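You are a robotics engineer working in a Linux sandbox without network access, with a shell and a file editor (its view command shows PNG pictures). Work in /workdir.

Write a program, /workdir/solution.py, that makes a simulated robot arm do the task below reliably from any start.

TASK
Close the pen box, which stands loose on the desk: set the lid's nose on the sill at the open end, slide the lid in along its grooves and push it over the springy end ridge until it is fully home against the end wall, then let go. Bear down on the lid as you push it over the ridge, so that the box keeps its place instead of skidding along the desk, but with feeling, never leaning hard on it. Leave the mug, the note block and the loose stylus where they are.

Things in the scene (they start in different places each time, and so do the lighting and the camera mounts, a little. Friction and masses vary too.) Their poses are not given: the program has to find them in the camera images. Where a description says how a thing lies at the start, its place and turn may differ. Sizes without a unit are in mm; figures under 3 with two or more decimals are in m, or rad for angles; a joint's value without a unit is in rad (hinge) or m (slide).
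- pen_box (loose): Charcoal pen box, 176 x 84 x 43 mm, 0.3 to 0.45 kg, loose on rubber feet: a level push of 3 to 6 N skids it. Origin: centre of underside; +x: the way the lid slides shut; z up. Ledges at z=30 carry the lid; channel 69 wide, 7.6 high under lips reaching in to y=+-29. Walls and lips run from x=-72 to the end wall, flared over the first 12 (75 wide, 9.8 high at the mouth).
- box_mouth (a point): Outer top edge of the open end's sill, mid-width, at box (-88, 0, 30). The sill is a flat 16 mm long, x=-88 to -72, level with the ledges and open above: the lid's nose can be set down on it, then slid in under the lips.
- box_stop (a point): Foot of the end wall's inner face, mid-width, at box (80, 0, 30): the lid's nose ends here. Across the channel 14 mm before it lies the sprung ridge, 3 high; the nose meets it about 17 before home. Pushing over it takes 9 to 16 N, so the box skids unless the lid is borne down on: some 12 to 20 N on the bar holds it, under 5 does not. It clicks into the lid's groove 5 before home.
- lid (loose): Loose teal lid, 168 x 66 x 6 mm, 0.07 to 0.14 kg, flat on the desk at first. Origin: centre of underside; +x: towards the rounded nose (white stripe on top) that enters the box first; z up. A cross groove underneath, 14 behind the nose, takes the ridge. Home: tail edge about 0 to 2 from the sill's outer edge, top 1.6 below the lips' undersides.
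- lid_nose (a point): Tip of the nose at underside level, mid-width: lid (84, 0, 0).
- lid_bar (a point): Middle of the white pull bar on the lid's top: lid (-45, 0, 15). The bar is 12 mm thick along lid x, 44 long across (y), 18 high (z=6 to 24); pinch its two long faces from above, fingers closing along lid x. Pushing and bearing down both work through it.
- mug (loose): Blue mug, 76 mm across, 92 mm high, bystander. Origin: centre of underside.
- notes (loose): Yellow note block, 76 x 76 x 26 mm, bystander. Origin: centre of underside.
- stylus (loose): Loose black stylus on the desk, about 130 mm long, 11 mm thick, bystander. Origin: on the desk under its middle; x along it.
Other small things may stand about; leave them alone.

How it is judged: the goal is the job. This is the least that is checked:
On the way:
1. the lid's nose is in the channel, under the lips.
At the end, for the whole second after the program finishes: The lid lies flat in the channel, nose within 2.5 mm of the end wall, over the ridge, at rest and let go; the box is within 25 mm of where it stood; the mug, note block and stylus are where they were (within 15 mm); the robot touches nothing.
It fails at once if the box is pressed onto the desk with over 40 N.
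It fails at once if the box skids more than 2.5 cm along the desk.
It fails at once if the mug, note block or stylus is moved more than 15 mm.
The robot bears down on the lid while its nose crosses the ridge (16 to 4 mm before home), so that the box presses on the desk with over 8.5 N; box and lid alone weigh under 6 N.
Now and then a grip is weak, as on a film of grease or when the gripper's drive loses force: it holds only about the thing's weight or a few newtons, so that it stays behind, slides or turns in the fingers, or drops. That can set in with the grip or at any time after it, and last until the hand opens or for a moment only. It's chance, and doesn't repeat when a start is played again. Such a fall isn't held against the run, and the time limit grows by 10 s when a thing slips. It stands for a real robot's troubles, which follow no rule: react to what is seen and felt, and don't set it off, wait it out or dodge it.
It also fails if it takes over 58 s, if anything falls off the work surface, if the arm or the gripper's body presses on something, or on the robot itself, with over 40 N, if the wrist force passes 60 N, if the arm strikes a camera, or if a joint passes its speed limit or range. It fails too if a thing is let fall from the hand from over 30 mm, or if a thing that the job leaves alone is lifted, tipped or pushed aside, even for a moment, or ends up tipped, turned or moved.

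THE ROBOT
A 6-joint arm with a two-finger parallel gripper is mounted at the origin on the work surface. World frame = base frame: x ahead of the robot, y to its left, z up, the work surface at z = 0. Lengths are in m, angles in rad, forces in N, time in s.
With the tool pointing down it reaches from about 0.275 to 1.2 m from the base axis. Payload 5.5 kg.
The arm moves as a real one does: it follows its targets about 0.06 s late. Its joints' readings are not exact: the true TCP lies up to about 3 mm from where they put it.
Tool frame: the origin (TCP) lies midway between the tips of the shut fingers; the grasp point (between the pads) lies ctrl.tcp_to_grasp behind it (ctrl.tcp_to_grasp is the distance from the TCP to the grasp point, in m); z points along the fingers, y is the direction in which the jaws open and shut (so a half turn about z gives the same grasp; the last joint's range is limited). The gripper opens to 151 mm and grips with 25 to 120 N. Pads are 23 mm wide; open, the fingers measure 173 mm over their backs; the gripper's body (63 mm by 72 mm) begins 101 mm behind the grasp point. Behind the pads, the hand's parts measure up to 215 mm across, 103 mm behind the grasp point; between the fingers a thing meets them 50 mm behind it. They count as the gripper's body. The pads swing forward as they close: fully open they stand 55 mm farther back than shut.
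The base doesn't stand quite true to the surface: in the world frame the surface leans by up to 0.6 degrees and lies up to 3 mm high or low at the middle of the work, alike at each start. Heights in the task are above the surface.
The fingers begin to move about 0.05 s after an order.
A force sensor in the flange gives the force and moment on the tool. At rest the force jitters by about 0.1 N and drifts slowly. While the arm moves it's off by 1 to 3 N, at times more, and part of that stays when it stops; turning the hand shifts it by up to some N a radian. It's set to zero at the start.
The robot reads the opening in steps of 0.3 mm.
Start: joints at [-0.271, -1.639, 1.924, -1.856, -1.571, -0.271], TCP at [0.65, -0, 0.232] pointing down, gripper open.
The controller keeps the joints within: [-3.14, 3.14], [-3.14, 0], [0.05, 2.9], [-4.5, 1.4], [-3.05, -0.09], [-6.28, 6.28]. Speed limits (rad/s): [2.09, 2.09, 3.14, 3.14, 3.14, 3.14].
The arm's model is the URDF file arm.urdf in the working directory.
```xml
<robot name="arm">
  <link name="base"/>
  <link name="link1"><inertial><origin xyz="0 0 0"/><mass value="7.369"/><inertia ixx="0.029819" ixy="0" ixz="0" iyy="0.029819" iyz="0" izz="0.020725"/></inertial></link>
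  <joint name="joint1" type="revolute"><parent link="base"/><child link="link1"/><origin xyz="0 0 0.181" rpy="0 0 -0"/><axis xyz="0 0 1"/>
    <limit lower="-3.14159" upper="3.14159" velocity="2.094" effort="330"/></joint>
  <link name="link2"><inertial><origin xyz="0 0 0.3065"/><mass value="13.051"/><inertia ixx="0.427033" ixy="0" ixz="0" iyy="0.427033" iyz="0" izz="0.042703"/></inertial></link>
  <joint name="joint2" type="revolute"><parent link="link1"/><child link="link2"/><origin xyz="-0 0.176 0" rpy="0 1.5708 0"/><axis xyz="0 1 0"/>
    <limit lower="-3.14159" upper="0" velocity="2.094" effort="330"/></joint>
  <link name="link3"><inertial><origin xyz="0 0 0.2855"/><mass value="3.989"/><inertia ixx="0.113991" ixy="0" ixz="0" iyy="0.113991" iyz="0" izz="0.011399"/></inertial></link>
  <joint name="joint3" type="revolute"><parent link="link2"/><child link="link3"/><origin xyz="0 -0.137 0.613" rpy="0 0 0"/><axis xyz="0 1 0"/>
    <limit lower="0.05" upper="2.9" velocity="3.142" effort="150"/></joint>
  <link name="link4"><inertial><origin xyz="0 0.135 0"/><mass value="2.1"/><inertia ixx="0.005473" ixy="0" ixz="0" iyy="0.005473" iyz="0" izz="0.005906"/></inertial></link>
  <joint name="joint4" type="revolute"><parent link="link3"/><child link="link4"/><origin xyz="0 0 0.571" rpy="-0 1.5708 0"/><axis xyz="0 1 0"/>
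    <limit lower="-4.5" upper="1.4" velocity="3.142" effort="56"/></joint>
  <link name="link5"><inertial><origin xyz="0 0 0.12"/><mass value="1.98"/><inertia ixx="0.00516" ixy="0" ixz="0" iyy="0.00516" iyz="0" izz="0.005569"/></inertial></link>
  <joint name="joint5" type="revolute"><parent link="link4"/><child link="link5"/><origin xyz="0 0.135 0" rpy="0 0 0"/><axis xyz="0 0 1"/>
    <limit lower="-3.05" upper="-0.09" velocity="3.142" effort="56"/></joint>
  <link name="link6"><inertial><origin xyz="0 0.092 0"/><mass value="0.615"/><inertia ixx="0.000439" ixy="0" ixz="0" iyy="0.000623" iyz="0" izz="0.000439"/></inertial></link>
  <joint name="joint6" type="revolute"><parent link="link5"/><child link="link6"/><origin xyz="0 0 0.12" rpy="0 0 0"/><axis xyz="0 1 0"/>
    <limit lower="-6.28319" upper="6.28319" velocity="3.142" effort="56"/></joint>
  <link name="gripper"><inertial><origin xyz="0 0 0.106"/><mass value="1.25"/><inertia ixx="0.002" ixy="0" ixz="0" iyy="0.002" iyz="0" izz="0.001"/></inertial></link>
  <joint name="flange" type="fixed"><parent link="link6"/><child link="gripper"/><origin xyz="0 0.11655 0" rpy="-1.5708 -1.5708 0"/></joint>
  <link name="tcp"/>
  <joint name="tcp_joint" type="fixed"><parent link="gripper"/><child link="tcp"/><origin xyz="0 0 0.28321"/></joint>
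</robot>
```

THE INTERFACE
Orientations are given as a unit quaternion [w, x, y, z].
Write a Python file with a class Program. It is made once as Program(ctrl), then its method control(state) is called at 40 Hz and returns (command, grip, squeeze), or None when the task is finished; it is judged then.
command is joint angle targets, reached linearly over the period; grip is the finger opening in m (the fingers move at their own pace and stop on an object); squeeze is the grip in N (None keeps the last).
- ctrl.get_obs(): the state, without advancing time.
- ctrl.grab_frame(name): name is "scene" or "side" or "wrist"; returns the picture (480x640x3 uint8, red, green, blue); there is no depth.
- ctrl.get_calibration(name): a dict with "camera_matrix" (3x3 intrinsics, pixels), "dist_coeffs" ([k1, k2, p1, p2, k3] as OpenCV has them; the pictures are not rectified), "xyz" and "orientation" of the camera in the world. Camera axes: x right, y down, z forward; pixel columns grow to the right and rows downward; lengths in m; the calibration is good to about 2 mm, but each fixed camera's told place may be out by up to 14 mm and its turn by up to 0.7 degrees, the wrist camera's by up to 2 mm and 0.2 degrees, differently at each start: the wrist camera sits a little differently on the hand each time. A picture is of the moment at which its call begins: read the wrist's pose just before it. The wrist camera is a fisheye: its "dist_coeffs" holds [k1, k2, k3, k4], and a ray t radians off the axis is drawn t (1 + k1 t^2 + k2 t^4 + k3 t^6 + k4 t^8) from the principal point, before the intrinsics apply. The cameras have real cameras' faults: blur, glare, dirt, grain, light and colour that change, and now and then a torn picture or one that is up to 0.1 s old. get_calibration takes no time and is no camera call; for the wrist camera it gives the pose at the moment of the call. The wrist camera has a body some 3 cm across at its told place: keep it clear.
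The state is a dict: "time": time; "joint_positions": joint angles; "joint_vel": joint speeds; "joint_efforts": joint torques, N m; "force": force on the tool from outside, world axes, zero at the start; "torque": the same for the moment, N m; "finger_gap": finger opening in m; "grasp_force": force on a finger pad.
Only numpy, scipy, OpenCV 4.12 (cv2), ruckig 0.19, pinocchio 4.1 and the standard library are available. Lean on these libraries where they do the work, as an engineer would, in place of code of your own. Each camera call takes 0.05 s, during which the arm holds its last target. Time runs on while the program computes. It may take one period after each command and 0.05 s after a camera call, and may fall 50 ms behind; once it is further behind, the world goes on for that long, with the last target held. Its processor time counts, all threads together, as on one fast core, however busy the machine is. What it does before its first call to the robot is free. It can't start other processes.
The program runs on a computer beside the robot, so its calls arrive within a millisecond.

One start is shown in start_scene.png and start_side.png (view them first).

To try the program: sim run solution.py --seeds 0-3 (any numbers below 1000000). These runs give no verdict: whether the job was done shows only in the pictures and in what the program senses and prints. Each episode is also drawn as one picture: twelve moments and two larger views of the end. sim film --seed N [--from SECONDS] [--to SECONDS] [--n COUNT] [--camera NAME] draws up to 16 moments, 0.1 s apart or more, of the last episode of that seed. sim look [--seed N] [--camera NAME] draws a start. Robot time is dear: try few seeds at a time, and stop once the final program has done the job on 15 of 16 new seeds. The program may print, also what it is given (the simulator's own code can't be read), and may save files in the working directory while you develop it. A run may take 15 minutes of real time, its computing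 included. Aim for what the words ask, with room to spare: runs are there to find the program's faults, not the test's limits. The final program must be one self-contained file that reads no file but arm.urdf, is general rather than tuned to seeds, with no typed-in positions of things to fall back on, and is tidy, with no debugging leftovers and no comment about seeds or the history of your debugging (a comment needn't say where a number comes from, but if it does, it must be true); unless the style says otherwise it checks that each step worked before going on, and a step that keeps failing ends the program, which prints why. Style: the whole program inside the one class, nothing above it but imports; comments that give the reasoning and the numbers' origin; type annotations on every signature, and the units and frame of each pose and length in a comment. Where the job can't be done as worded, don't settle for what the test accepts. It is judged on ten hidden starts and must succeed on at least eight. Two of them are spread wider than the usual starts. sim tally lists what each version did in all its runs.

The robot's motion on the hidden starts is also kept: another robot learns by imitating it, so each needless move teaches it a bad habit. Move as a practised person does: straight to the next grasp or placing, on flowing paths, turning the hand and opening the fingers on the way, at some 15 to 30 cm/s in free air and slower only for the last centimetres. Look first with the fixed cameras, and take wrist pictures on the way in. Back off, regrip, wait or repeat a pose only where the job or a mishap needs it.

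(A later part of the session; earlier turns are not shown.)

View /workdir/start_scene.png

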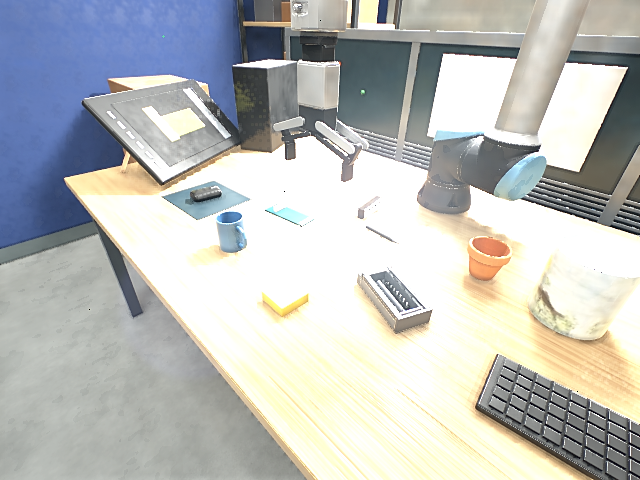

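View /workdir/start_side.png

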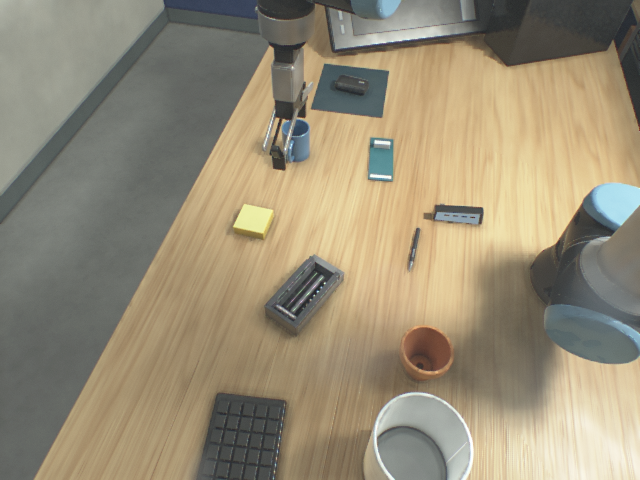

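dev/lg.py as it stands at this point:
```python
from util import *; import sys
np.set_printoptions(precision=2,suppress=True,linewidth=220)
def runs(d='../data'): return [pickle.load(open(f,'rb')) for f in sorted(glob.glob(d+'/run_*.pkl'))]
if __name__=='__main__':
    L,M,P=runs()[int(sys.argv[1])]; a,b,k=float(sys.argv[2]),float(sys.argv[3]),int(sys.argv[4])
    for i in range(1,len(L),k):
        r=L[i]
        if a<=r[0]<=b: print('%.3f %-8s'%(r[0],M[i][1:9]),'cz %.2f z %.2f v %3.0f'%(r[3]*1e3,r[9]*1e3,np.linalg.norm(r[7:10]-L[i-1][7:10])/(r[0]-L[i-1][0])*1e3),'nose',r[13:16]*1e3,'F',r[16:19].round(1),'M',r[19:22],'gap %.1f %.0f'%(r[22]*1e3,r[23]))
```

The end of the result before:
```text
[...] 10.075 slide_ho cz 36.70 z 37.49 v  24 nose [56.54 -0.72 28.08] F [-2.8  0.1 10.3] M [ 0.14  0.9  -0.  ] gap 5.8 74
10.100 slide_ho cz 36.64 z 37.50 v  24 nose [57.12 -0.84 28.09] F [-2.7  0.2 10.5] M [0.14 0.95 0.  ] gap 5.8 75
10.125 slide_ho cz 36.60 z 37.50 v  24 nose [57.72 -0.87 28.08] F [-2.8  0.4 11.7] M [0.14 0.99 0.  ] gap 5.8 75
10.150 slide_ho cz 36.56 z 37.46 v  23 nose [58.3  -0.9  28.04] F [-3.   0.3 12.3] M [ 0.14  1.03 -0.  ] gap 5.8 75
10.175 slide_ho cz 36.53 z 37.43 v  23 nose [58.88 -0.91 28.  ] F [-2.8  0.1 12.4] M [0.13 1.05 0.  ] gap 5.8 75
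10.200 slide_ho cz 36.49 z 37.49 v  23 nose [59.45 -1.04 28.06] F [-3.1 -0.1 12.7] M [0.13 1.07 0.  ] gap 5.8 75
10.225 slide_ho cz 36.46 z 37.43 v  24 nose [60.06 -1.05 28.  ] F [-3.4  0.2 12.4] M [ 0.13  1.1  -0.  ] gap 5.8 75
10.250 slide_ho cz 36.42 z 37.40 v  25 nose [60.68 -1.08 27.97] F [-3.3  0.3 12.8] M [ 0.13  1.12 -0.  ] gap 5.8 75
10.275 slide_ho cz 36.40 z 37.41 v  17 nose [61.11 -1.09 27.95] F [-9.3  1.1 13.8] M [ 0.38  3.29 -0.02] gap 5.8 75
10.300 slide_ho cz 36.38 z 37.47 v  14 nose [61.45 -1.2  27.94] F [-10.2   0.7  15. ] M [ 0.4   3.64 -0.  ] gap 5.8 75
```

```bash
cd /workdir/dev;  python3 lg.py 0 10.2 12.3 1 | cut -c1-7,43-; echo; python3 lg.py 1 7.9 10.1 1| cut -c1-7,43-;  python3 lg.py 1 2.6 3.3 1| cut -c1-7,16-; python3 lg.py 0 3.7 4.3 1| cut -c1-7,16-
```

View /workdir/pics/film_25_0.png

```text
10.200 e [59.45 -1.04 28.06] F [-3.1 -0.1 12.7] M [0.13 1.07 0.  ] gap 5.8 75
10.225 e [60.06 -1.05 28.  ] F [-3.4  0.2 12.4] M [ 0.13  1.1  -0.  ] gap 5.8 75
10.250 e [60.68 -1.08 27.97] F [-3.3  0.3 12.8] M [ 0.13  1.12 -0.  ] gap 5.8 75
10.275 e [61.11 -1.09 27.95] F [-9.3  1.1 13.8] M [ 0.38  3.29 -0.02] gap 5.8 75
10.300 e [61.45 -1.2  27.94] F [-10.2   0.7  15. ] M [ 0.4   3.64 -0.  ] gap 5.8 75
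10.325 e [61.9  -1.28 27.93] F [-10.1   1.4  16.8] M [0.6  3.56 0.  ] gap 5.8 75
10.350 e [62.39 -1.34 27.96] F [-11.3   3.7  19.4] M [ 1.36  3.99 -0.02] gap 5.8 76
10.375 e [62.89 -1.35 28.02] F [-12.9   3.8  19. ] M [ 1.54  4.85 -0.03] gap 5.8 76
10.400 e [63.27 -1.38 27.99] F [-15.1   3.3  17.6] M [ 1.33  5.61 -0.03] gap 5.8 76
10.425 e [63.71 -1.32 27.92] F [-16.    3.2  17.3] M [ 1.22  5.97 -0.04] gap 5.8 76
10.450 e [64.18 -1.36 27.93] F [-16.2   3.   17.5] M [ 1.2   6.19 -0.04] gap 5.8 76
10.475 e [64.66 -1.35 27.94] F [-16.7   2.8  16.8] M [ 1.21  6.23 -0.05] gap 5.8 76
10.500 e [65.18 -1.39 27.94] F [-16.2   2.8  17.1] M [ 1.23  6.08 -0.05] gap 5.8 76
10.525 e [65.74 -1.37 27.9 ] F [-16.    3.5  17.3] M [ 1.27  5.95 -0.05] gap 5.8 76
10.550 e [66.29 -1.41 27.95] F [-15.3   3.3  17.2] M [ 1.3   5.62 -0.05] gap 5.8 76
10.575 e [66.97 -1.4  28.  ] F [-11.8   3.5  17.3] M [ 1.28  4.46 -0.05] gap 5.8 76
10.600 e [67.65 -1.36 27.98] F [-13.    2.6  17.4] M [ 1.3   4.83 -0.05] gap 5.8 76
10.625 e [68.17 -1.41 28.02] F [-13.6   2.8  16.9] M [ 1.29  4.98 -0.07] gap 5.8 76
10.650 e [68.75 -1.41 28.01] F [-13.4   3.2  17.5] M [ 1.28  4.99 -0.07] gap 5.8 76
10.675 e [69.27 -1.36 27.99] F [-13.7   3.6  17.5] M [ 1.28  4.98 -0.07] gap 5.8 76
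10.700 e [69.8  -1.4  28.04] F [-13.6   3.4  17.8] M [ 1.29  4.97 -0.06] gap 5.8 76
10.725 e [70.37 -1.39 28.05] F [-13.7   3.4  17.1] M [ 1.27  4.96 -0.07] gap 5.8 76
10.750 e [70.88 -1.39 28.01] F [-13.3   3.   17.2] M [ 1.25  4.95 -0.07] gap 5.8 75
10.775 e [71.43 -1.37 28.02] F [-13.1   3.5  17.4] M [ 1.24  4.89 -0.07] gap 5.8 75
10.800 e [71.99 -1.36 28.03] F [-10.7   3.5  17.7] M [ 1.22  3.98 -0.07] gap 5.8 76
10.825 e [72.77 -1.34 28.12] F [-1.5  3.  18.3] M [ 1.07  0.49 -0.06] gap 5.8 76
10.850 e [73.71 -1.32 28.21] F [ 0.4  2.9 18.6] M [ 1.    0.04 -0.06] gap 5.8 76
10.875 e [74.45 -1.33 28.25] F [ 0.1  2.2 17.6] M [ 0.86 -0.22 -0.07] gap 5.8 76
10.900 e [75.12 -1.31 28.26] F [ 1.  -0.5 11.7] M [-0.09 -0.5  -0.05] gap 5.8 75
10.925 e [75.7  -1.2  28.19] F [ 1.  -0.5  8. ] M [-0.14 -0.53 -0.03] gap 5.8 74
10.950 e [76.2  -1.03 28.  ] F [-2.5  0.6 12.9] M [ 0.18  1.09 -0.02] gap 5.8 75
10.975 e [76.49 -1.06 27.97] F [-3.3  0.5 13.9] M [ 0.27  1.2  -0.01] gap 5.8 75
11.000 e [76.72 -1.08 27.88] F [-3.7  0.7 13.6] M [0.24 1.23 0.  ] gap 5.8 75
11.025 e [77.04 -1.14 27.89] F [-3.2  0.5 13.8] M [ 0.2   1.23 -0.  ] gap 5.8 75
11.050 e [77.31 -1.19 27.9 ] F [-3.   0.7 14.1] M [ 0.2   1.29 -0.  ] gap 5.8 75
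11.075 e [77.51 -1.2  27.86] F [-7.1  1.5 15. ] M [0.56 2.76 0.01] gap 5.8 75
11.100 e [77.64 -1.22 27.82] F [-8.9  1.8 15.4] M [ 0.71  3.51 -0.  ] gap 5.8 75
11.125 e [77.69 -1.24 27.77] F [-10.6   1.9  15.4] M [ 0.83  4.18 -0.  ] gap 5.8 75
11.150 e [77.73 -1.28 27.77] F [-12.4   2.3  15.3] M [0.94 4.84 0.  ] gap 5.8 75
11.175 e [77.85 -1.29 27.7 ] F [-14.1   2.6  15.9] M [1.03 5.48 0.01] gap 5.8 75
11.200 e [77.9  -1.29 27.67] F [-15.6   2.8  16.1] M [ 1.12  6.09 -0.  ] gap 5.8 75
11.225 e [77.97 -1.3  27.64] F [-17.4   3.2  16.2] M [1.2  6.73 0.  ] gap 5.8 75
11.250 e [78.03 -1.31 27.6 ] F [-18.8   3.3  16.4] M [1.28 7.33 0.  ] gap 5.8 75
11.275 e [78.11 -1.34 27.61] F [-17.3   2.6  15.5] M [0.93 6.73 0.02] gap 5.8 75
11.300 e [78.35 -1.36 27.58] F [-16.8   2.3  14.9] M [0.78 6.57 0.02] gap 5.8 75
11.325 e [78.51 -1.39 27.56] F [-16.9   1.8  15.1] M [0.75 6.61 0.02] gap 5.8 75
11.350 e [78.72 -1.41 27.57] F [-17.1   1.7  15.2] M [0.77 6.71 0.04] gap 5.8 75
11.375 e [78.93 -1.43 27.58] F [-17.4   1.4  15.8] M [0.76 6.76 0.03] gap 5.8 75
11.400 e [79.13 -1.41 27.57] F [-17.6   1.6  15.7] M [0.73 6.78 0.02] gap 5.8 75
11.425 e [79.29 -1.44 27.56] F [-17.4   1.4  15.4] M [0.68 6.78 0.02] gap 5.8 75
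11.450 e [79.52 -1.49 27.59] F [-17.7   1.5  15.5] M [0.64 6.76 0.02] gap 5.8 75
11.475 e [79.71 -1.53 27.64] F [-17.9   1.6  15.5] M [0.62 6.78 0.02] gap 5.8 75
11.500 e [79.89 -1.51 27.57] F [-17.8   1.5  15.7] M [0.59 6.81 0.02] gap 5.8 75
11.525 e [80.1  -1.56 27.59] F [-17.9   1.5  15.6] M [0.58 6.83 0.02] gap 5.8 75
11.550 e [80.29 -1.54 27.53] F [-17.8   1.2  16.1] M [0.56 6.85 0.02] gap 5.8 75
11.575 e [80.49 -1.57 27.56] F [-17.9   1.3  15.8] M [0.55 6.85 0.01] gap 5.8 75
11.600 e [80.67 -1.59 27.59] F [-17.5   1.4  15.9] M [0.51 6.84 0.01] gap 5.8 75
11.625 e [80.9  -1.53 27.51] F [-17.9   1.3  15.6] M [0.49 6.85 0.01] gap 5.8 75
11.650 e [81.07 -1.59 27.56] F [-18.    1.2  15.8] M [0.47 6.86 0.  ] gap 5.8 75
11.675 e [81.27 -1.6  27.55] F [-18.4   1.2  15.9] M [0.49 6.9  0.01] gap 5.8 75
11.700 e [81.46 -1.6  27.52] F [-18.3   1.6  15.8] M [0.49 6.94 0.  ] gap 5.8 75
11.725 e [81.66 -1.56 27.51] F [-18.4   1.4  16.1] M [0.48 6.96 0.  ] gap 5.8 75
11.750 e [81.81 -1.61 27.51] F [-18.    1.1  16.1] M [0.48 6.98 0.01] gap 5.8 75
11.775 e [82.04 -1.64 27.55] F [-17.9   1.1  15.9] M [0.45 6.98 0.  ] gap 5.8 75
11.800 e [82.25 -1.65 27.53] F [-18.1   1.3  15.9] M [ 0.42  6.97 -0.01] gap 5.8 75
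11.825 e [82.43 -1.67 27.52] F [-18.3   1.2  16.1] M [0.41 6.99 0.  ] gap 5.8 75
11.850 e [82.63 -1.69 27.55] F [-18.6   1.4  16.6] M [0.42 7.04 0.  ] gap 5.8 75
11.875 e [82.83 -1.68 27.53] F [-18.5   1.4  16.4] M [ 0.41  7.05 -0.01] gap 5.8 75
11.900 e [83.03 -1.67 27.51] F [-18.1   1.2  16.4] M [ 0.37  7.01 -0.01] gap 5.8 75
11.925 e [83.22 -1.68 27.51] F [-18.4   0.9  16.3] M [ 0.34  7.   -0.03] gap 5.8 75
11.950 e [83.43 -1.71 27.53] F [-18.5   1.   16.3] M [ 0.33  7.   -0.03] gap 5.8 75
11.975 e [83.61 -1.74 27.55] F [-18.7   1.   16.3] M [ 0.31  7.   -0.03] gap 5.8 75
12.000 e [83.86 -1.72 27.53] F [-18.9   0.5  15.9] M [ 0.29  7.02 -0.03] gap 5.8 75
12.025 e [84.05 -1.69 27.5 ] F [-18.7   0.5  16.2] M [ 0.29  7.03 -0.03] gap 5.8 75
12.050 e [84.05 -1.69 27.5 ] F [-18.5   0.8  16.4] M [ 0.3   7.01 -0.03] gap 5.8 75
12.075 e [84.05 -1.69 27.5 ] F [-18.1   0.7  16.1] M [ 0.27  6.96 -0.03] gap 5.8 75
12.100 e [84.05 -1.69 27.5 ] F [-4.4 -0.7  0.6] M [-0.12  1.88 -0.09] gap 8.6 44
12.125 e [84.05 -1.69 27.5 ] F [-3.2 -0.5  0.3] M [-0.1   0.88 -0.01] gap 12.3 1
12.150 e [84.05 -1.69 27.5 ] F [0.  0.6 0.5] M [ 0.07 -0.06  0.  ] gap 16.1 0
12.175 e [84.05 -1.69 27.5 ] F [-0.1  0.7  0.9] M [ 0.04 -0.04  0.01] gap 20.2 0
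12.200 e [84.05 -1.69 27.5 ] F [0.1 0.2 0.8] M [ 0.02 -0.02  0.01] gap 24.0 0
12.225 e [84.05 -1.69 27.5 ] F [-0.3  0.2  1.5] M [ 0.01 -0.01  0.01] gap 28.1 0
12.250 e [84.05 -1.69 27.5 ] F [-0.1  0.   1.2] M [-0.01 -0.01  0.01] gap 32.2 0
12.275 e [84.05 -1.69 27.5 ] F [-0.3  0.2  0.9] M [-0.01 -0.    0.01] gap 35.3 0
12.300 e [84.05 -1.69 27.5 ] F [0.  0.1 1.2] M [-0.01 -0.    0.01] gap 36.0 0

7.900 s [51.74 -0.39 28.93] F [-0.5  0.2  7.2] M [-0.08  0.53 -0.03] gap 5.8 71
7.925 s [52.57 -0.44 28.96] F [-0.6  0.1  7.8] M [-0.09  0.58 -0.03] gap 5.8 71
7.950 s [53.32 -0.48 28.92] F [-1.2  0.2  8. ] M [-0.08  0.62 -0.02] gap 5.8 71
7.975 s [54.05 -0.54 28.92] F [-1.9  0.5  8.4] M [-0.06  0.67 -0.02] gap 5.8 71
8.000 s [54.74 -0.58 28.92] F [-1.8  0.5  9.3] M [-0.03  0.72 -0.02] gap 5.8 71
8.025 s [55.36 -0.65 28.89] F [-1.9  0.2  9.6] M [-0.02  0.76 -0.02] gap 5.8 71
8.050 s [56.   -0.74 28.91] F [-1.4  0.2 10. ] M [-0.03  0.81 -0.02] gap 5.8 72
8.075 s [56.62 -0.74 28.88] F [-1.9  1.2 12.4] M [ 0.45  1.11 -0.01] gap 5.8 72
8.100 s [57.22 -0.74 28.85] F [-2.7  2.1 14.7] M [0.82 1.34 0.  ] gap 5.8 72
8.125 s [57.77 -0.81 28.86] F [-3.5  3.2 15.6] M [1.07 1.49 0.01] gap 5.8 72
8.150 s [58.38 -0.76 28.82] F [-3.9  3.6 16. ] M [1.2  1.56 0.01] gap 5.8 72
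8.175 s [58.96 -0.77 28.81] F [-3.6  3.6 16. ] M [1.24 1.57 0.  ] gap 5.8 72
8.200 s [59.57 -0.8  28.84] F [-3.9  3.6 16. ] M [1.25 1.57 0.01] gap 5.8 72
8.225 s [60.15 -0.75 28.78] F [-4.   3.7 16.5] M [1.26 1.58 0.  ] gap 5.8 72
8.250 s [60.76 -0.82 28.83] F [-4.5  3.4 16.4] M [1.28 1.59 0.  ] gap 5.8 72
8.275 s [61.34 -0.78 28.8 ] F [-3.9  3.4 16.1] M [ 1.3  1.6 -0. ] gap 5.8 72
8.300 s [61.93 -0.8  28.83] F [-4.1  3.3 16.2] M [ 1.3  1.6 -0. ] gap 5.8 72
8.325 s [62.51 -0.75 28.78] F [-5.1  3.5 16.8] M [ 1.32  1.62 -0.01] gap 5.8 72
8.350 s [63.08 -0.79 28.79] F [-4.9  4.  17.2] M [ 1.34  1.63 -0.  ] gap 5.8 72
8.375 s [63.66 -0.75 28.76] F [-4.7  3.7 16.1] M [ 1.36  1.64 -0.  ] gap 5.8 72
8.400 s [64.25 -0.82 28.83] F [-4.4  3.8 16.7] M [ 1.35  1.62 -0.01] gap 5.8 72
8.425 s [64.81 -0.8  28.83] F [-4.4  3.8 16.6] M [ 1.36  1.64 -0.01] gap 5.8 72
8.450 s [65.36 -0.79 28.8 ] F [-4.1  4.1 16.9] M [ 1.37  1.65 -0.01] gap 5.8 72
8.475 s [65.93 -0.8  28.83] F [-4.4  3.8 16.8] M [ 1.38  1.66 -0.01] gap 5.8 72
8.500 s [66.48 -0.81 28.83] F [-3.8  3.5 16.5] M [ 1.37  1.64 -0.02] gap 5.8 72
8.525 s [67.03 -0.81 28.82] F [-3.9  4.  16.2] M [ 1.37  1.65 -0.02] gap 5.8 72
8.550 s [67.59 -0.78 28.78] F [-4.   3.8 16.3] M [ 1.38  1.65 -0.02] gap 5.8 72
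8.575 s [68.06 -0.82 28.8 ] F [-10.8   4.8  19.1] M [ 1.82  4.28 -0.01] gap 5.8 73
8.600 s [68.33 -0.82 28.71] F [-14.3   6.1  22.3] M [ 2.37  5.59 -0.02] gap 5.8 73
8.625 s [68.59 -0.89 28.67] F [-16.2   7.2  24.4] M [ 2.84  6.1  -0.03] gap 5.8 74
8.650 s [68.98 -0.86 28.64] F [-15.8   8.1  25.7] M [ 3.15  5.82 -0.02] gap 5.8 74
8.675 s [69.54 -0.86 28.73] F [-13.7   8.4  25.5] M [ 3.22  5.09 -0.03] gap 5.8 74
8.700 s [70.14 -0.83 28.81] F [-15.2   7.   22.7] M [ 2.64  5.77 -0.03] gap 5.8 74
8.725 s [70.58 -0.88 28.85] F [-15.5   5.4  20.8] M [ 2.2   6.03 -0.04] gap 5.8 74
8.750 s [71.01 -0.83 28.81] F [-15.6   4.9  19.3] M [ 1.95  6.11 -0.04] gap 5.8 74
8.775 s [71.5  -0.87 28.85] F [-15.5   3.8  18.6] M [ 1.8   6.04 -0.06] gap 5.8 74
8.800 s [72.   -0.87 28.86] F [-15.1   4.2  18.2] M [ 1.71  5.85 -0.06] gap 5.8 74
8.825 s [72.55 -0.82 28.83] F [-14.5   4.6  17.7] M [ 1.67  5.65 -0.05] gap 5.8 74
8.850 s [73.12 -0.84 28.88] F [-13.7   4.7  17.6] M [ 1.63  5.32 -0.06] gap 5.8 73
8.875 s [73.71 -0.85 28.93] F [-11.2   4.1  16.5] M [ 1.5   4.22 -0.05] gap 5.8 73
8.900 s [74.33 -0.78 28.91] F [-11.4   4.   16.6] M [ 1.43  4.26 -0.05] gap 5.8 73
8.925 s [74.87 -0.79 28.91] F [-11.8   4.2  17.8] M [ 1.48  4.44 -0.06] gap 5.8 73
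8.950 s [75.38 -0.85 28.98] F [-12.3   5.   17.7] M [ 1.56  4.54 -0.07] gap 5.8 73
8.975 s [75.84 -0.84 28.96] F [-12.6   4.   18.1] M [ 1.57  4.53 -0.07] gap 5.8 73
9.000 s [76.26 -0.83 28.97] F [-12.    4.3  17.9] M [ 1.54  4.47 -0.08] gap 5.8 73
9.025 s [76.63 -0.79 28.92] F [-12.2   4.2  17.7] M [ 1.5   4.46 -0.07] gap 5.8 73
9.050 s [77.03 -0.81 28.97] F [-12.5   4.2  16.9] M [ 1.45  4.41 -0.06] gap 5.8 73
9.075 s [77.35 -0.84 29.  ] F [-12.3   4.   17.1] M [ 1.42  4.41 -0.07] gap 5.8 73
9.100 s [77.62 -0.85 28.96] F [-11.3   4.3  17. ] M [ 1.43  4.29 -0.07] gap 5.8 73
9.125 s [77.93 -0.8  28.96] F [-11.8   4.   17.6] M [ 1.42  4.43 -0.07] gap 5.8 73
9.150 s [78.21 -0.8  28.96] F [-12.    3.8  17.1] M [ 1.43  4.42 -0.07] gap 5.8 73
9.175 s [78.43 -0.81 28.99] F [-11.8   3.9  17.2] M [ 1.41  4.34 -0.07] gap 5.8 73
9.200 s [78.66 -0.82 28.99] F [-11.5   3.6  16.7] M [ 1.37  4.16 -0.07] gap 5.8 72
9.225 s [78.87 -0.78 28.99] F [-9.9  3.8 16.3] M [ 1.3   3.63 -0.07] gap 5.8 72
9.250 s [79.16 -0.8  29.02] F [-7.9  3.4 15.9] M [ 1.19  2.83 -0.06] gap 5.8 72
9.275 s [79.5  -0.8  29.07] F [-4.4  2.8 15.1] M [ 0.99  1.63 -0.07] gap 5.8 72
9.300 s [79.86 -0.77 29.09] F [-5.1  2.7 14.7] M [ 1.    1.75 -0.07] gap 5.8 72
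9.325 s [80.14 -0.79 29.13] F [-3.3  2.6 14.6] M [ 0.98  1.13 -0.07] gap 5.8 72
9.350 s [80.45 -0.82 29.16] F [-1.6  2.2 14.2] M [ 0.96  0.43 -0.07] gap 5.8 72
9.375 s [80.77 -0.81 29.22] F [ 0.7  2.3 14. ] M [ 0.93 -0.29 -0.06] gap 5.8 72
9.400 s [81.1  -0.74 29.19] F [ 1.1  2.6 13.9] M [ 0.93 -0.62 -0.06] gap 5.8 72
9.425 s [81.4  -0.77 29.21] F [ 1.7  2.7 13.6] M [ 0.96 -0.8  -0.06] gap 5.8 72
9.450 s [81.62 -0.78 29.2 ] F [-0.2  2.9 14.7] M [ 1.04 -0.1  -0.05] gap 5.8 72
9.475 s [81.8  -0.76 29.2 ] F [-0.1  2.8 14.6] M [ 1.08 -0.12 -0.06] gap 5.8 72
9.500 s [81.99 -0.74 29.14] F [ 0.2  2.6 13.1] M [ 0.88 -0.23 -0.05] gap 5.8 72
9.525 s [82.21 -0.75 29.12] F [ 0.7  1.6 11.7] M [ 0.62 -0.35 -0.05] gap 5.8 72
9.550 s [82.38 -0.75 29.06] F [ 0.9  1.1 10.7] M [ 0.39 -0.44 -0.05] gap 5.8 72
9.575 s [82.6  -0.69 28.97] F [1.1 0.6 9.6] M [ 0.19 -0.48 -0.04] gap 5.8 71
9.600 s [82.78 -0.72 28.92] F [ 1.  -0.1  9.3] M [ 0.   -0.46 -0.04] gap 5.8 71
9.625 s [82.93 -0.75 28.84] F [-0.8  1.2 13.3] M [ 0.54  0.39 -0.03] gap 5.8 72
9.650 s [83.06 -0.75 28.8 ] F [-3.6  3.4 16.8] M [ 1.3   1.22 -0.04] gap 5.8 72
9.675 s [83.16 -0.84 28.82] F [-5.   4.5 18.5] M [ 1.65  1.72 -0.04] gap 5.8 73
9.700 s [83.25 -0.81 28.75] F [-5.2  4.6 18.4] M [ 1.72  1.88 -0.05] gap 5.8 73
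9.725 s [83.42 -0.75 28.72] F [-5.   4.4 17.2] M [ 1.59  1.81 -0.07] gap 5.8 73
9.750 s [83.61 -0.8  28.75] F [-5.   4.  16.6] M [ 1.44  1.72 -0.07] gap 5.8 73
9.775 s [83.79 -0.77 28.73] F [-4.6  3.8 16.5] M [ 1.36  1.68 -0.07] gap 5.8 72
9.800 s [83.98 -0.76 28.71] F [-4.3  3.7 16.3] M [ 1.36  1.69 -0.07] gap 5.8 72
9.825 l [84.21 -0.78 28.75] F [-4.5  3.4 16.5] M [ 1.39  1.7  -0.08] gap 5.8 72
9.850 l [84.21 -0.78 28.75] F [-5.9  3.8 17.9] M [ 1.53  2.39 -0.06] gap 5.8 73
9.875 l [84.21 -0.78 28.75] F [-6.9  4.4 18.2] M [ 1.67  2.74 -0.05] gap 5.8 73
9.900 l [84.21 -0.78 28.75] F [-2.3 -0.5  0.7] M [-0.36  1.01 -0.08] gap 8.6 43
9.925 l [84.21 -0.78 28.75] F [-2.1 -0.5  1.2] M [-0.11  0.71 -0.04] gap 12.0 2
9.950 l [84.21 -0.78 28.75] F [-0.2  0.2  2.2] M [-0.    0.02 -0.01] gap 16.1 0
9.975 l [84.21 -0.78 28.75] F [-0.4  0.3  2.2] M [-0.03  0.01 -0.02] gap 19.9 0
10.000 e [84.21 -0.78 28.75] F [-0.5 -0.2  2.1] M [-0.04  0.02 -0.02] gap 24.0 0
10.025 e [84.21 -0.78 28.75] F [-0.4  0.   1.7] M [-0.03  0.02 -0.02] gap 28.1 0
10.050 e [84.21 -0.78 28.75] F [-0.5  0.   2. ] M [-0.05  0.02 -0.01] gap 31.9 0
10.075 e [84.21 -0.78 28.75] F [-0.4  0.2  2.2] M [-0.04  0.01 -0.02] gap 35.3 0
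10.100 e [84.21 -0.78 28.75] F [-0.4 -0.1  2.1] M [-0.05  0.   -0.01] gap 36.0 0
2.600 pcz 10.55 z 11.04 v  18 nose [-220.57  -96.08    0.55] F [ 0.7  2.  -0.3] M [ 0.06 -0.03  0.02] gap 36.0 0
2.625 pcz 10.51 z 10.69 v  14 nose [-220.57  -96.08    0.55] F [ 0.4  1.7 -0.4] M [ 0.06 -0.03  0.02] gap 36.0 0
2.650 pcz 10.52 z 10.48 v   8 nose [-220.57  -96.08    0.55] F [ 0.7  1.4 -0.4] M [ 0.06 -0.02  0.02] gap 36.0 0
2.675 pcz 10.52 z 10.37 v   5 nose [-220.57  -96.08    0.55] F [0.3 0.1 0.1] M [ 0.06 -0.03  0.02] gap 36.0 0
2.700 pcz 10.52 z 10.36 v   3 nose [-220.57  -96.08    0.55] F [ 0.3 -0.   0.1] M [ 0.06 -0.03  0.02] gap 36.0 0
2.725 pcz 10.52 z 10.38 v   1 nose [-220.57  -96.08    0.55] F [ 0.2  0.2 -0.2] M [ 0.06 -0.02  0.02] gap 36.0 0
2.750 pcz 10.52 z 10.41 v   3 nose [-220.57  -96.08    0.55] F [0.2 0.4 0.2] M [ 0.06 -0.02  0.01] gap 33.3 0
2.775 pcz 10.52 z 10.45 v   2 nose [-220.57  -96.08    0.55] F [-0.1  0.2 -0.1] M [ 0.06 -0.03  0.02] gap 29.5 0
2.800 pcz 10.52 z 10.48 v   2 nose [-220.57  -96.08    0.55] F [-0.  -0.   0.2] M [ 0.06 -0.02  0.02] gap 25.7 0
2.825 pcz 10.52 z 10.50 v   2 nose [-220.57  -96.08    0.55] F [0.1 0.2 0.2] M [ 0.06 -0.02  0.02] gap 21.6 0
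2.850 pcz 10.52 z 10.53 v   1 nose [-220.57  -96.08    0.55] F [0.1 0.5 0.3] M [ 0.07 -0.03  0.02] gap 17.8 0
2.875 pcz 10.52 z 10.50 v   2 nose [-220.57  -96.08    0.55] F [0.  0.2 0.1] M [ 0.07 -0.03  0.02] gap 13.7 0
2.900 pcz 10.57 z 10.53 v   4 nose [-220.57  -96.08    0.55] F [0.9 2.2 6.7] M [ 0.81 -0.5   0.01] gap 11.3 10
2.925 pcz 10.57 z 10.65 v   7 nose [-220.57  -96.08    0.55] F [1.1 0.4 3.8] M [ 0.37 -0.45  0.04] gap 10.6 20
2.950 pcz 10.57 z 10.77 v   6 nose [-220.57  -96.08    0.55] F [0.5 0.2 3.4] M [ 0.21 -0.15  0.04] gap 9.9 27
2.975 pcz 10.60 z 10.84 v   4 nose [-220.57  -96.08    0.55] F [1.  1.  5.3] M [ 0.38 -0.41  0.04] gap 9.3 34
3.000 pcz 10.66 z 10.90 v   4 nose [-220.57  -96.08    0.55] F [1.4 1.6 7.3] M [ 0.59 -0.66  0.05] gap 8.9 41
3.025 pcz 10.75 z 10.99 v   4 nose [-220.57  -96.08    0.55] F [2.2 1.6 8.4] M [ 0.69 -0.79  0.05] gap 8.2 47
3.050 pcz 10.84 z 11.11 v   5 nose [-220.57  -96.08    0.55] F [2.1 1.4 8.3] M [ 0.64 -0.79  0.06] gap 7.5 53
3.075 ccz 10.84 z 11.14 v   2 nose [-220.66  -96.46    0.22] F [1.9 1.  7.5] M [ 0.5  -0.65  0.06] gap 7.2 59
3.100 ccz 10.89 z 11.28 v   6 nose [-220.7   -96.53    0.36] F [1.9 0.6 7.2] M [ 0.42 -0.54  0.06] gap 6.5 65
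3.125 ccz 11.01 z 11.36 v   4 nose [-220.66  -96.54    0.43] F [2.3 1.1 8.8] M [ 0.63 -0.73  0.07] gap 5.8 70
3.150 ccz 11.26 z 11.36 v   2 nose [-220.63  -96.5     0.44] F [1.1 0.5 6.2] M [ 0.35 -0.45  0.06] gap 5.8 71
3.175 ccz 11.66 z 11.44 v   4 nose [-220.67  -96.55    0.51] F [-0.2 -0.7  2.5] M [-0.22  0.12  0.06] gap 5.8 70
3.200 ccz 12.25 z 11.51 v   5 nose [-220.64  -96.46    0.6 ] F [-0.5 -0.  -0.5] M [-0.    0.14  0.01] gap 5.8 70
3.225 ccz 13.07 z 11.56 v  10 nose [-220.6   -96.22    0.71] F [-0.3  0.1 -1.4] M [0.06 0.   0.01] gap 5.8 70
3.250 ccz 14.17 z 11.81 v  12 nose [-220.54  -96.04    0.99] F [-0.1  0.  -1.4] M [0.07 0.   0.02] gap 5.8 70
3.275 ccz 15.57 z 12.30 v  21 nose [-220.49  -95.88    1.51] F [ 0.3  0.  -1.6] M [0.07 0.01 0.02] gap 5.8 70
3.300 ccz 17.31 z 13.07 v  31 nose [-220.42  -95.75    2.31] F [-0.   0.2 -2.2] M [0.07 0.02 0.02] gap 5.8 70
3.700 pcz 9.55 z 9.46 v   7 nose [-411.04  104.57   -0.45] F [-0.2  0.4 -0.5] M [ 0.01 -0.01 -0.  ] gap 36.0 0
3.725 pcz 9.55 z 9.41 v   2 nose [-411.04  104.57   -0.45] F [ 0.2 -0.1  0. ] M [ 0.01 -0.01 -0.  ] gap 36.0 0
3.750 pcz 9.55 z 9.41 v   2 nose [-411.04  104.57   -0.45] F [ 0.3 -0.3  0.1] M [ 0.01 -0.01 -0.  ] gap 36.0 0
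3.775 pcz 9.55 z 9.42 v   1 nose [-411.04  104.57   -0.45] F [ 0.2 -0.   0.4] M [ 0. -0. -0.] gap 36.0 0
3.800 pcz 9.55 z 9.46 v   2 nose [-411.04  104.57   -0.45] F [ 0.3 -0.1  0.1] M [-0. -0.  0.] gap 33.3 0
3.825 pcz 9.55 z 9.49 v   2 nose [-411.04  104.57   -0.45] F [ 0.2  0.1 -0.2] M [ 0.    0.   -0.01] gap 29.5 0
3.850 pcz 9.55 z 9.47 v   2 nose [-411.04  104.57   -0.45] F [0.5 0.  0.1] M [-0. -0.  0.] gap 25.7 0
3.875 pcz 9.55 z 9.52 v   3 nose [-411.04  104.57   -0.45] F [0.7 0.1 0.1] M [ 0.01 -0.   -0.  ] gap 21.6 0
3.900 pcz 9.55 z 9.51 v   1 nose [-411.04  104.57   -0.45] F [0.3 0.4 0.2] M [-0.01 -0.01  0.  ] gap 17.8 0
3.925 pcz 9.55 z 9.55 v   2 nose [-411.04  104.57   -0.45] F [0.1 0.  0.3] M [ 0.01 -0.   -0.  ] gap 13.7 0
3.950 pcz 9.65 z 9.54 v   1 nose [-411.04  104.57   -0.45] F [1.5 3.  9.3] M [ 1.14 -0.74 -0.03] gap 11.3 11
3.975 pcz 9.68 z 9.68 v   7 nose [-411.04  104.57   -0.45] F [1.9 1.7 5.5] M [ 0.61 -0.6   0.01] gap 10.6 21
4.000 pcz 9.68 z 9.80 v   5 nose [-411.04  104.57   -0.45] F [1.  0.6 3. ] M [ 0.16 -0.2   0.01] gap 9.9 28
4.025 pcz 9.69 z 9.89 v   4 nose [-411.04  104.57   -0.45] F [0.7 1.6 4.1] M [ 0.29 -0.29  0.02] gap 9.3 35
4.050 pcz 9.74 z 9.97 v   4 nose [-411.04  104.57   -0.45] F [1.9 2.3 6.8] M [ 0.67 -0.54  0.03] gap 8.9 43
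4.075 pcz 9.84 z 10.06 v   5 nose [-411.04  104.57   -0.45] F [2.5 3.  9.1] M [ 1.02 -0.78  0.04] gap 8.2 49
4.100 pcz 9.95 z 10.15 v   4 nose [-411.04  104.57   -0.45] F [2.6 3.3 9.4] M [ 1.06 -0.84  0.05] gap 7.9 56
4.125 ccz 9.96 z 10.24 v   4 nose [-411.37  104.3     0.21] F [2.  2.3 8.1] M [ 0.74 -0.67  0.05] gap 7.2 62
4.150 ccz 10.01 z 10.29 v   2 nose [-411.36  104.33    0.26] F [1.7 1.2 6.8] M [ 0.44 -0.45  0.06] gap 6.5 67
4.175 ccz 10.13 z 10.40 v   5 nose [-411.39  104.29    0.37] F [1.6 1.6 6.8] M [ 0.52 -0.47  0.06] gap 6.2 73
4.200 ccz 10.37 z 10.45 v   2 nose [-411.41  104.27    0.42] F [0.9 0.7 5.3] M [ 0.16 -0.27  0.06] gap 5.8 73
4.225 ccz 10.77 z 10.44 v   2 nose [-411.36  104.29    0.41] F [ 0.1 -0.5  2. ] M [-0.21  0.07  0.04] gap 5.8 73
4.250 ccz 11.37 z 10.52 v   5 nose [-411.3   104.37    0.51] F [-0.3  0.  -1.1] M [-0.05  0.08 -0.  ] gap 5.8 73
4.275 ccz 12.19 z 10.59 v  11 nose [-411.08  104.52    0.62] F [ 0.3  0.2 -1.7] M [0.03 0.03 0.  ] gap 5.8 73
4.300 ccz 13.28 z 10.92 v  14 nose [-411.    104.59    0.96] F [ 0.4  0.5 -1.6] M [0.03 0.03 0.  ] gap 5.8 73
```

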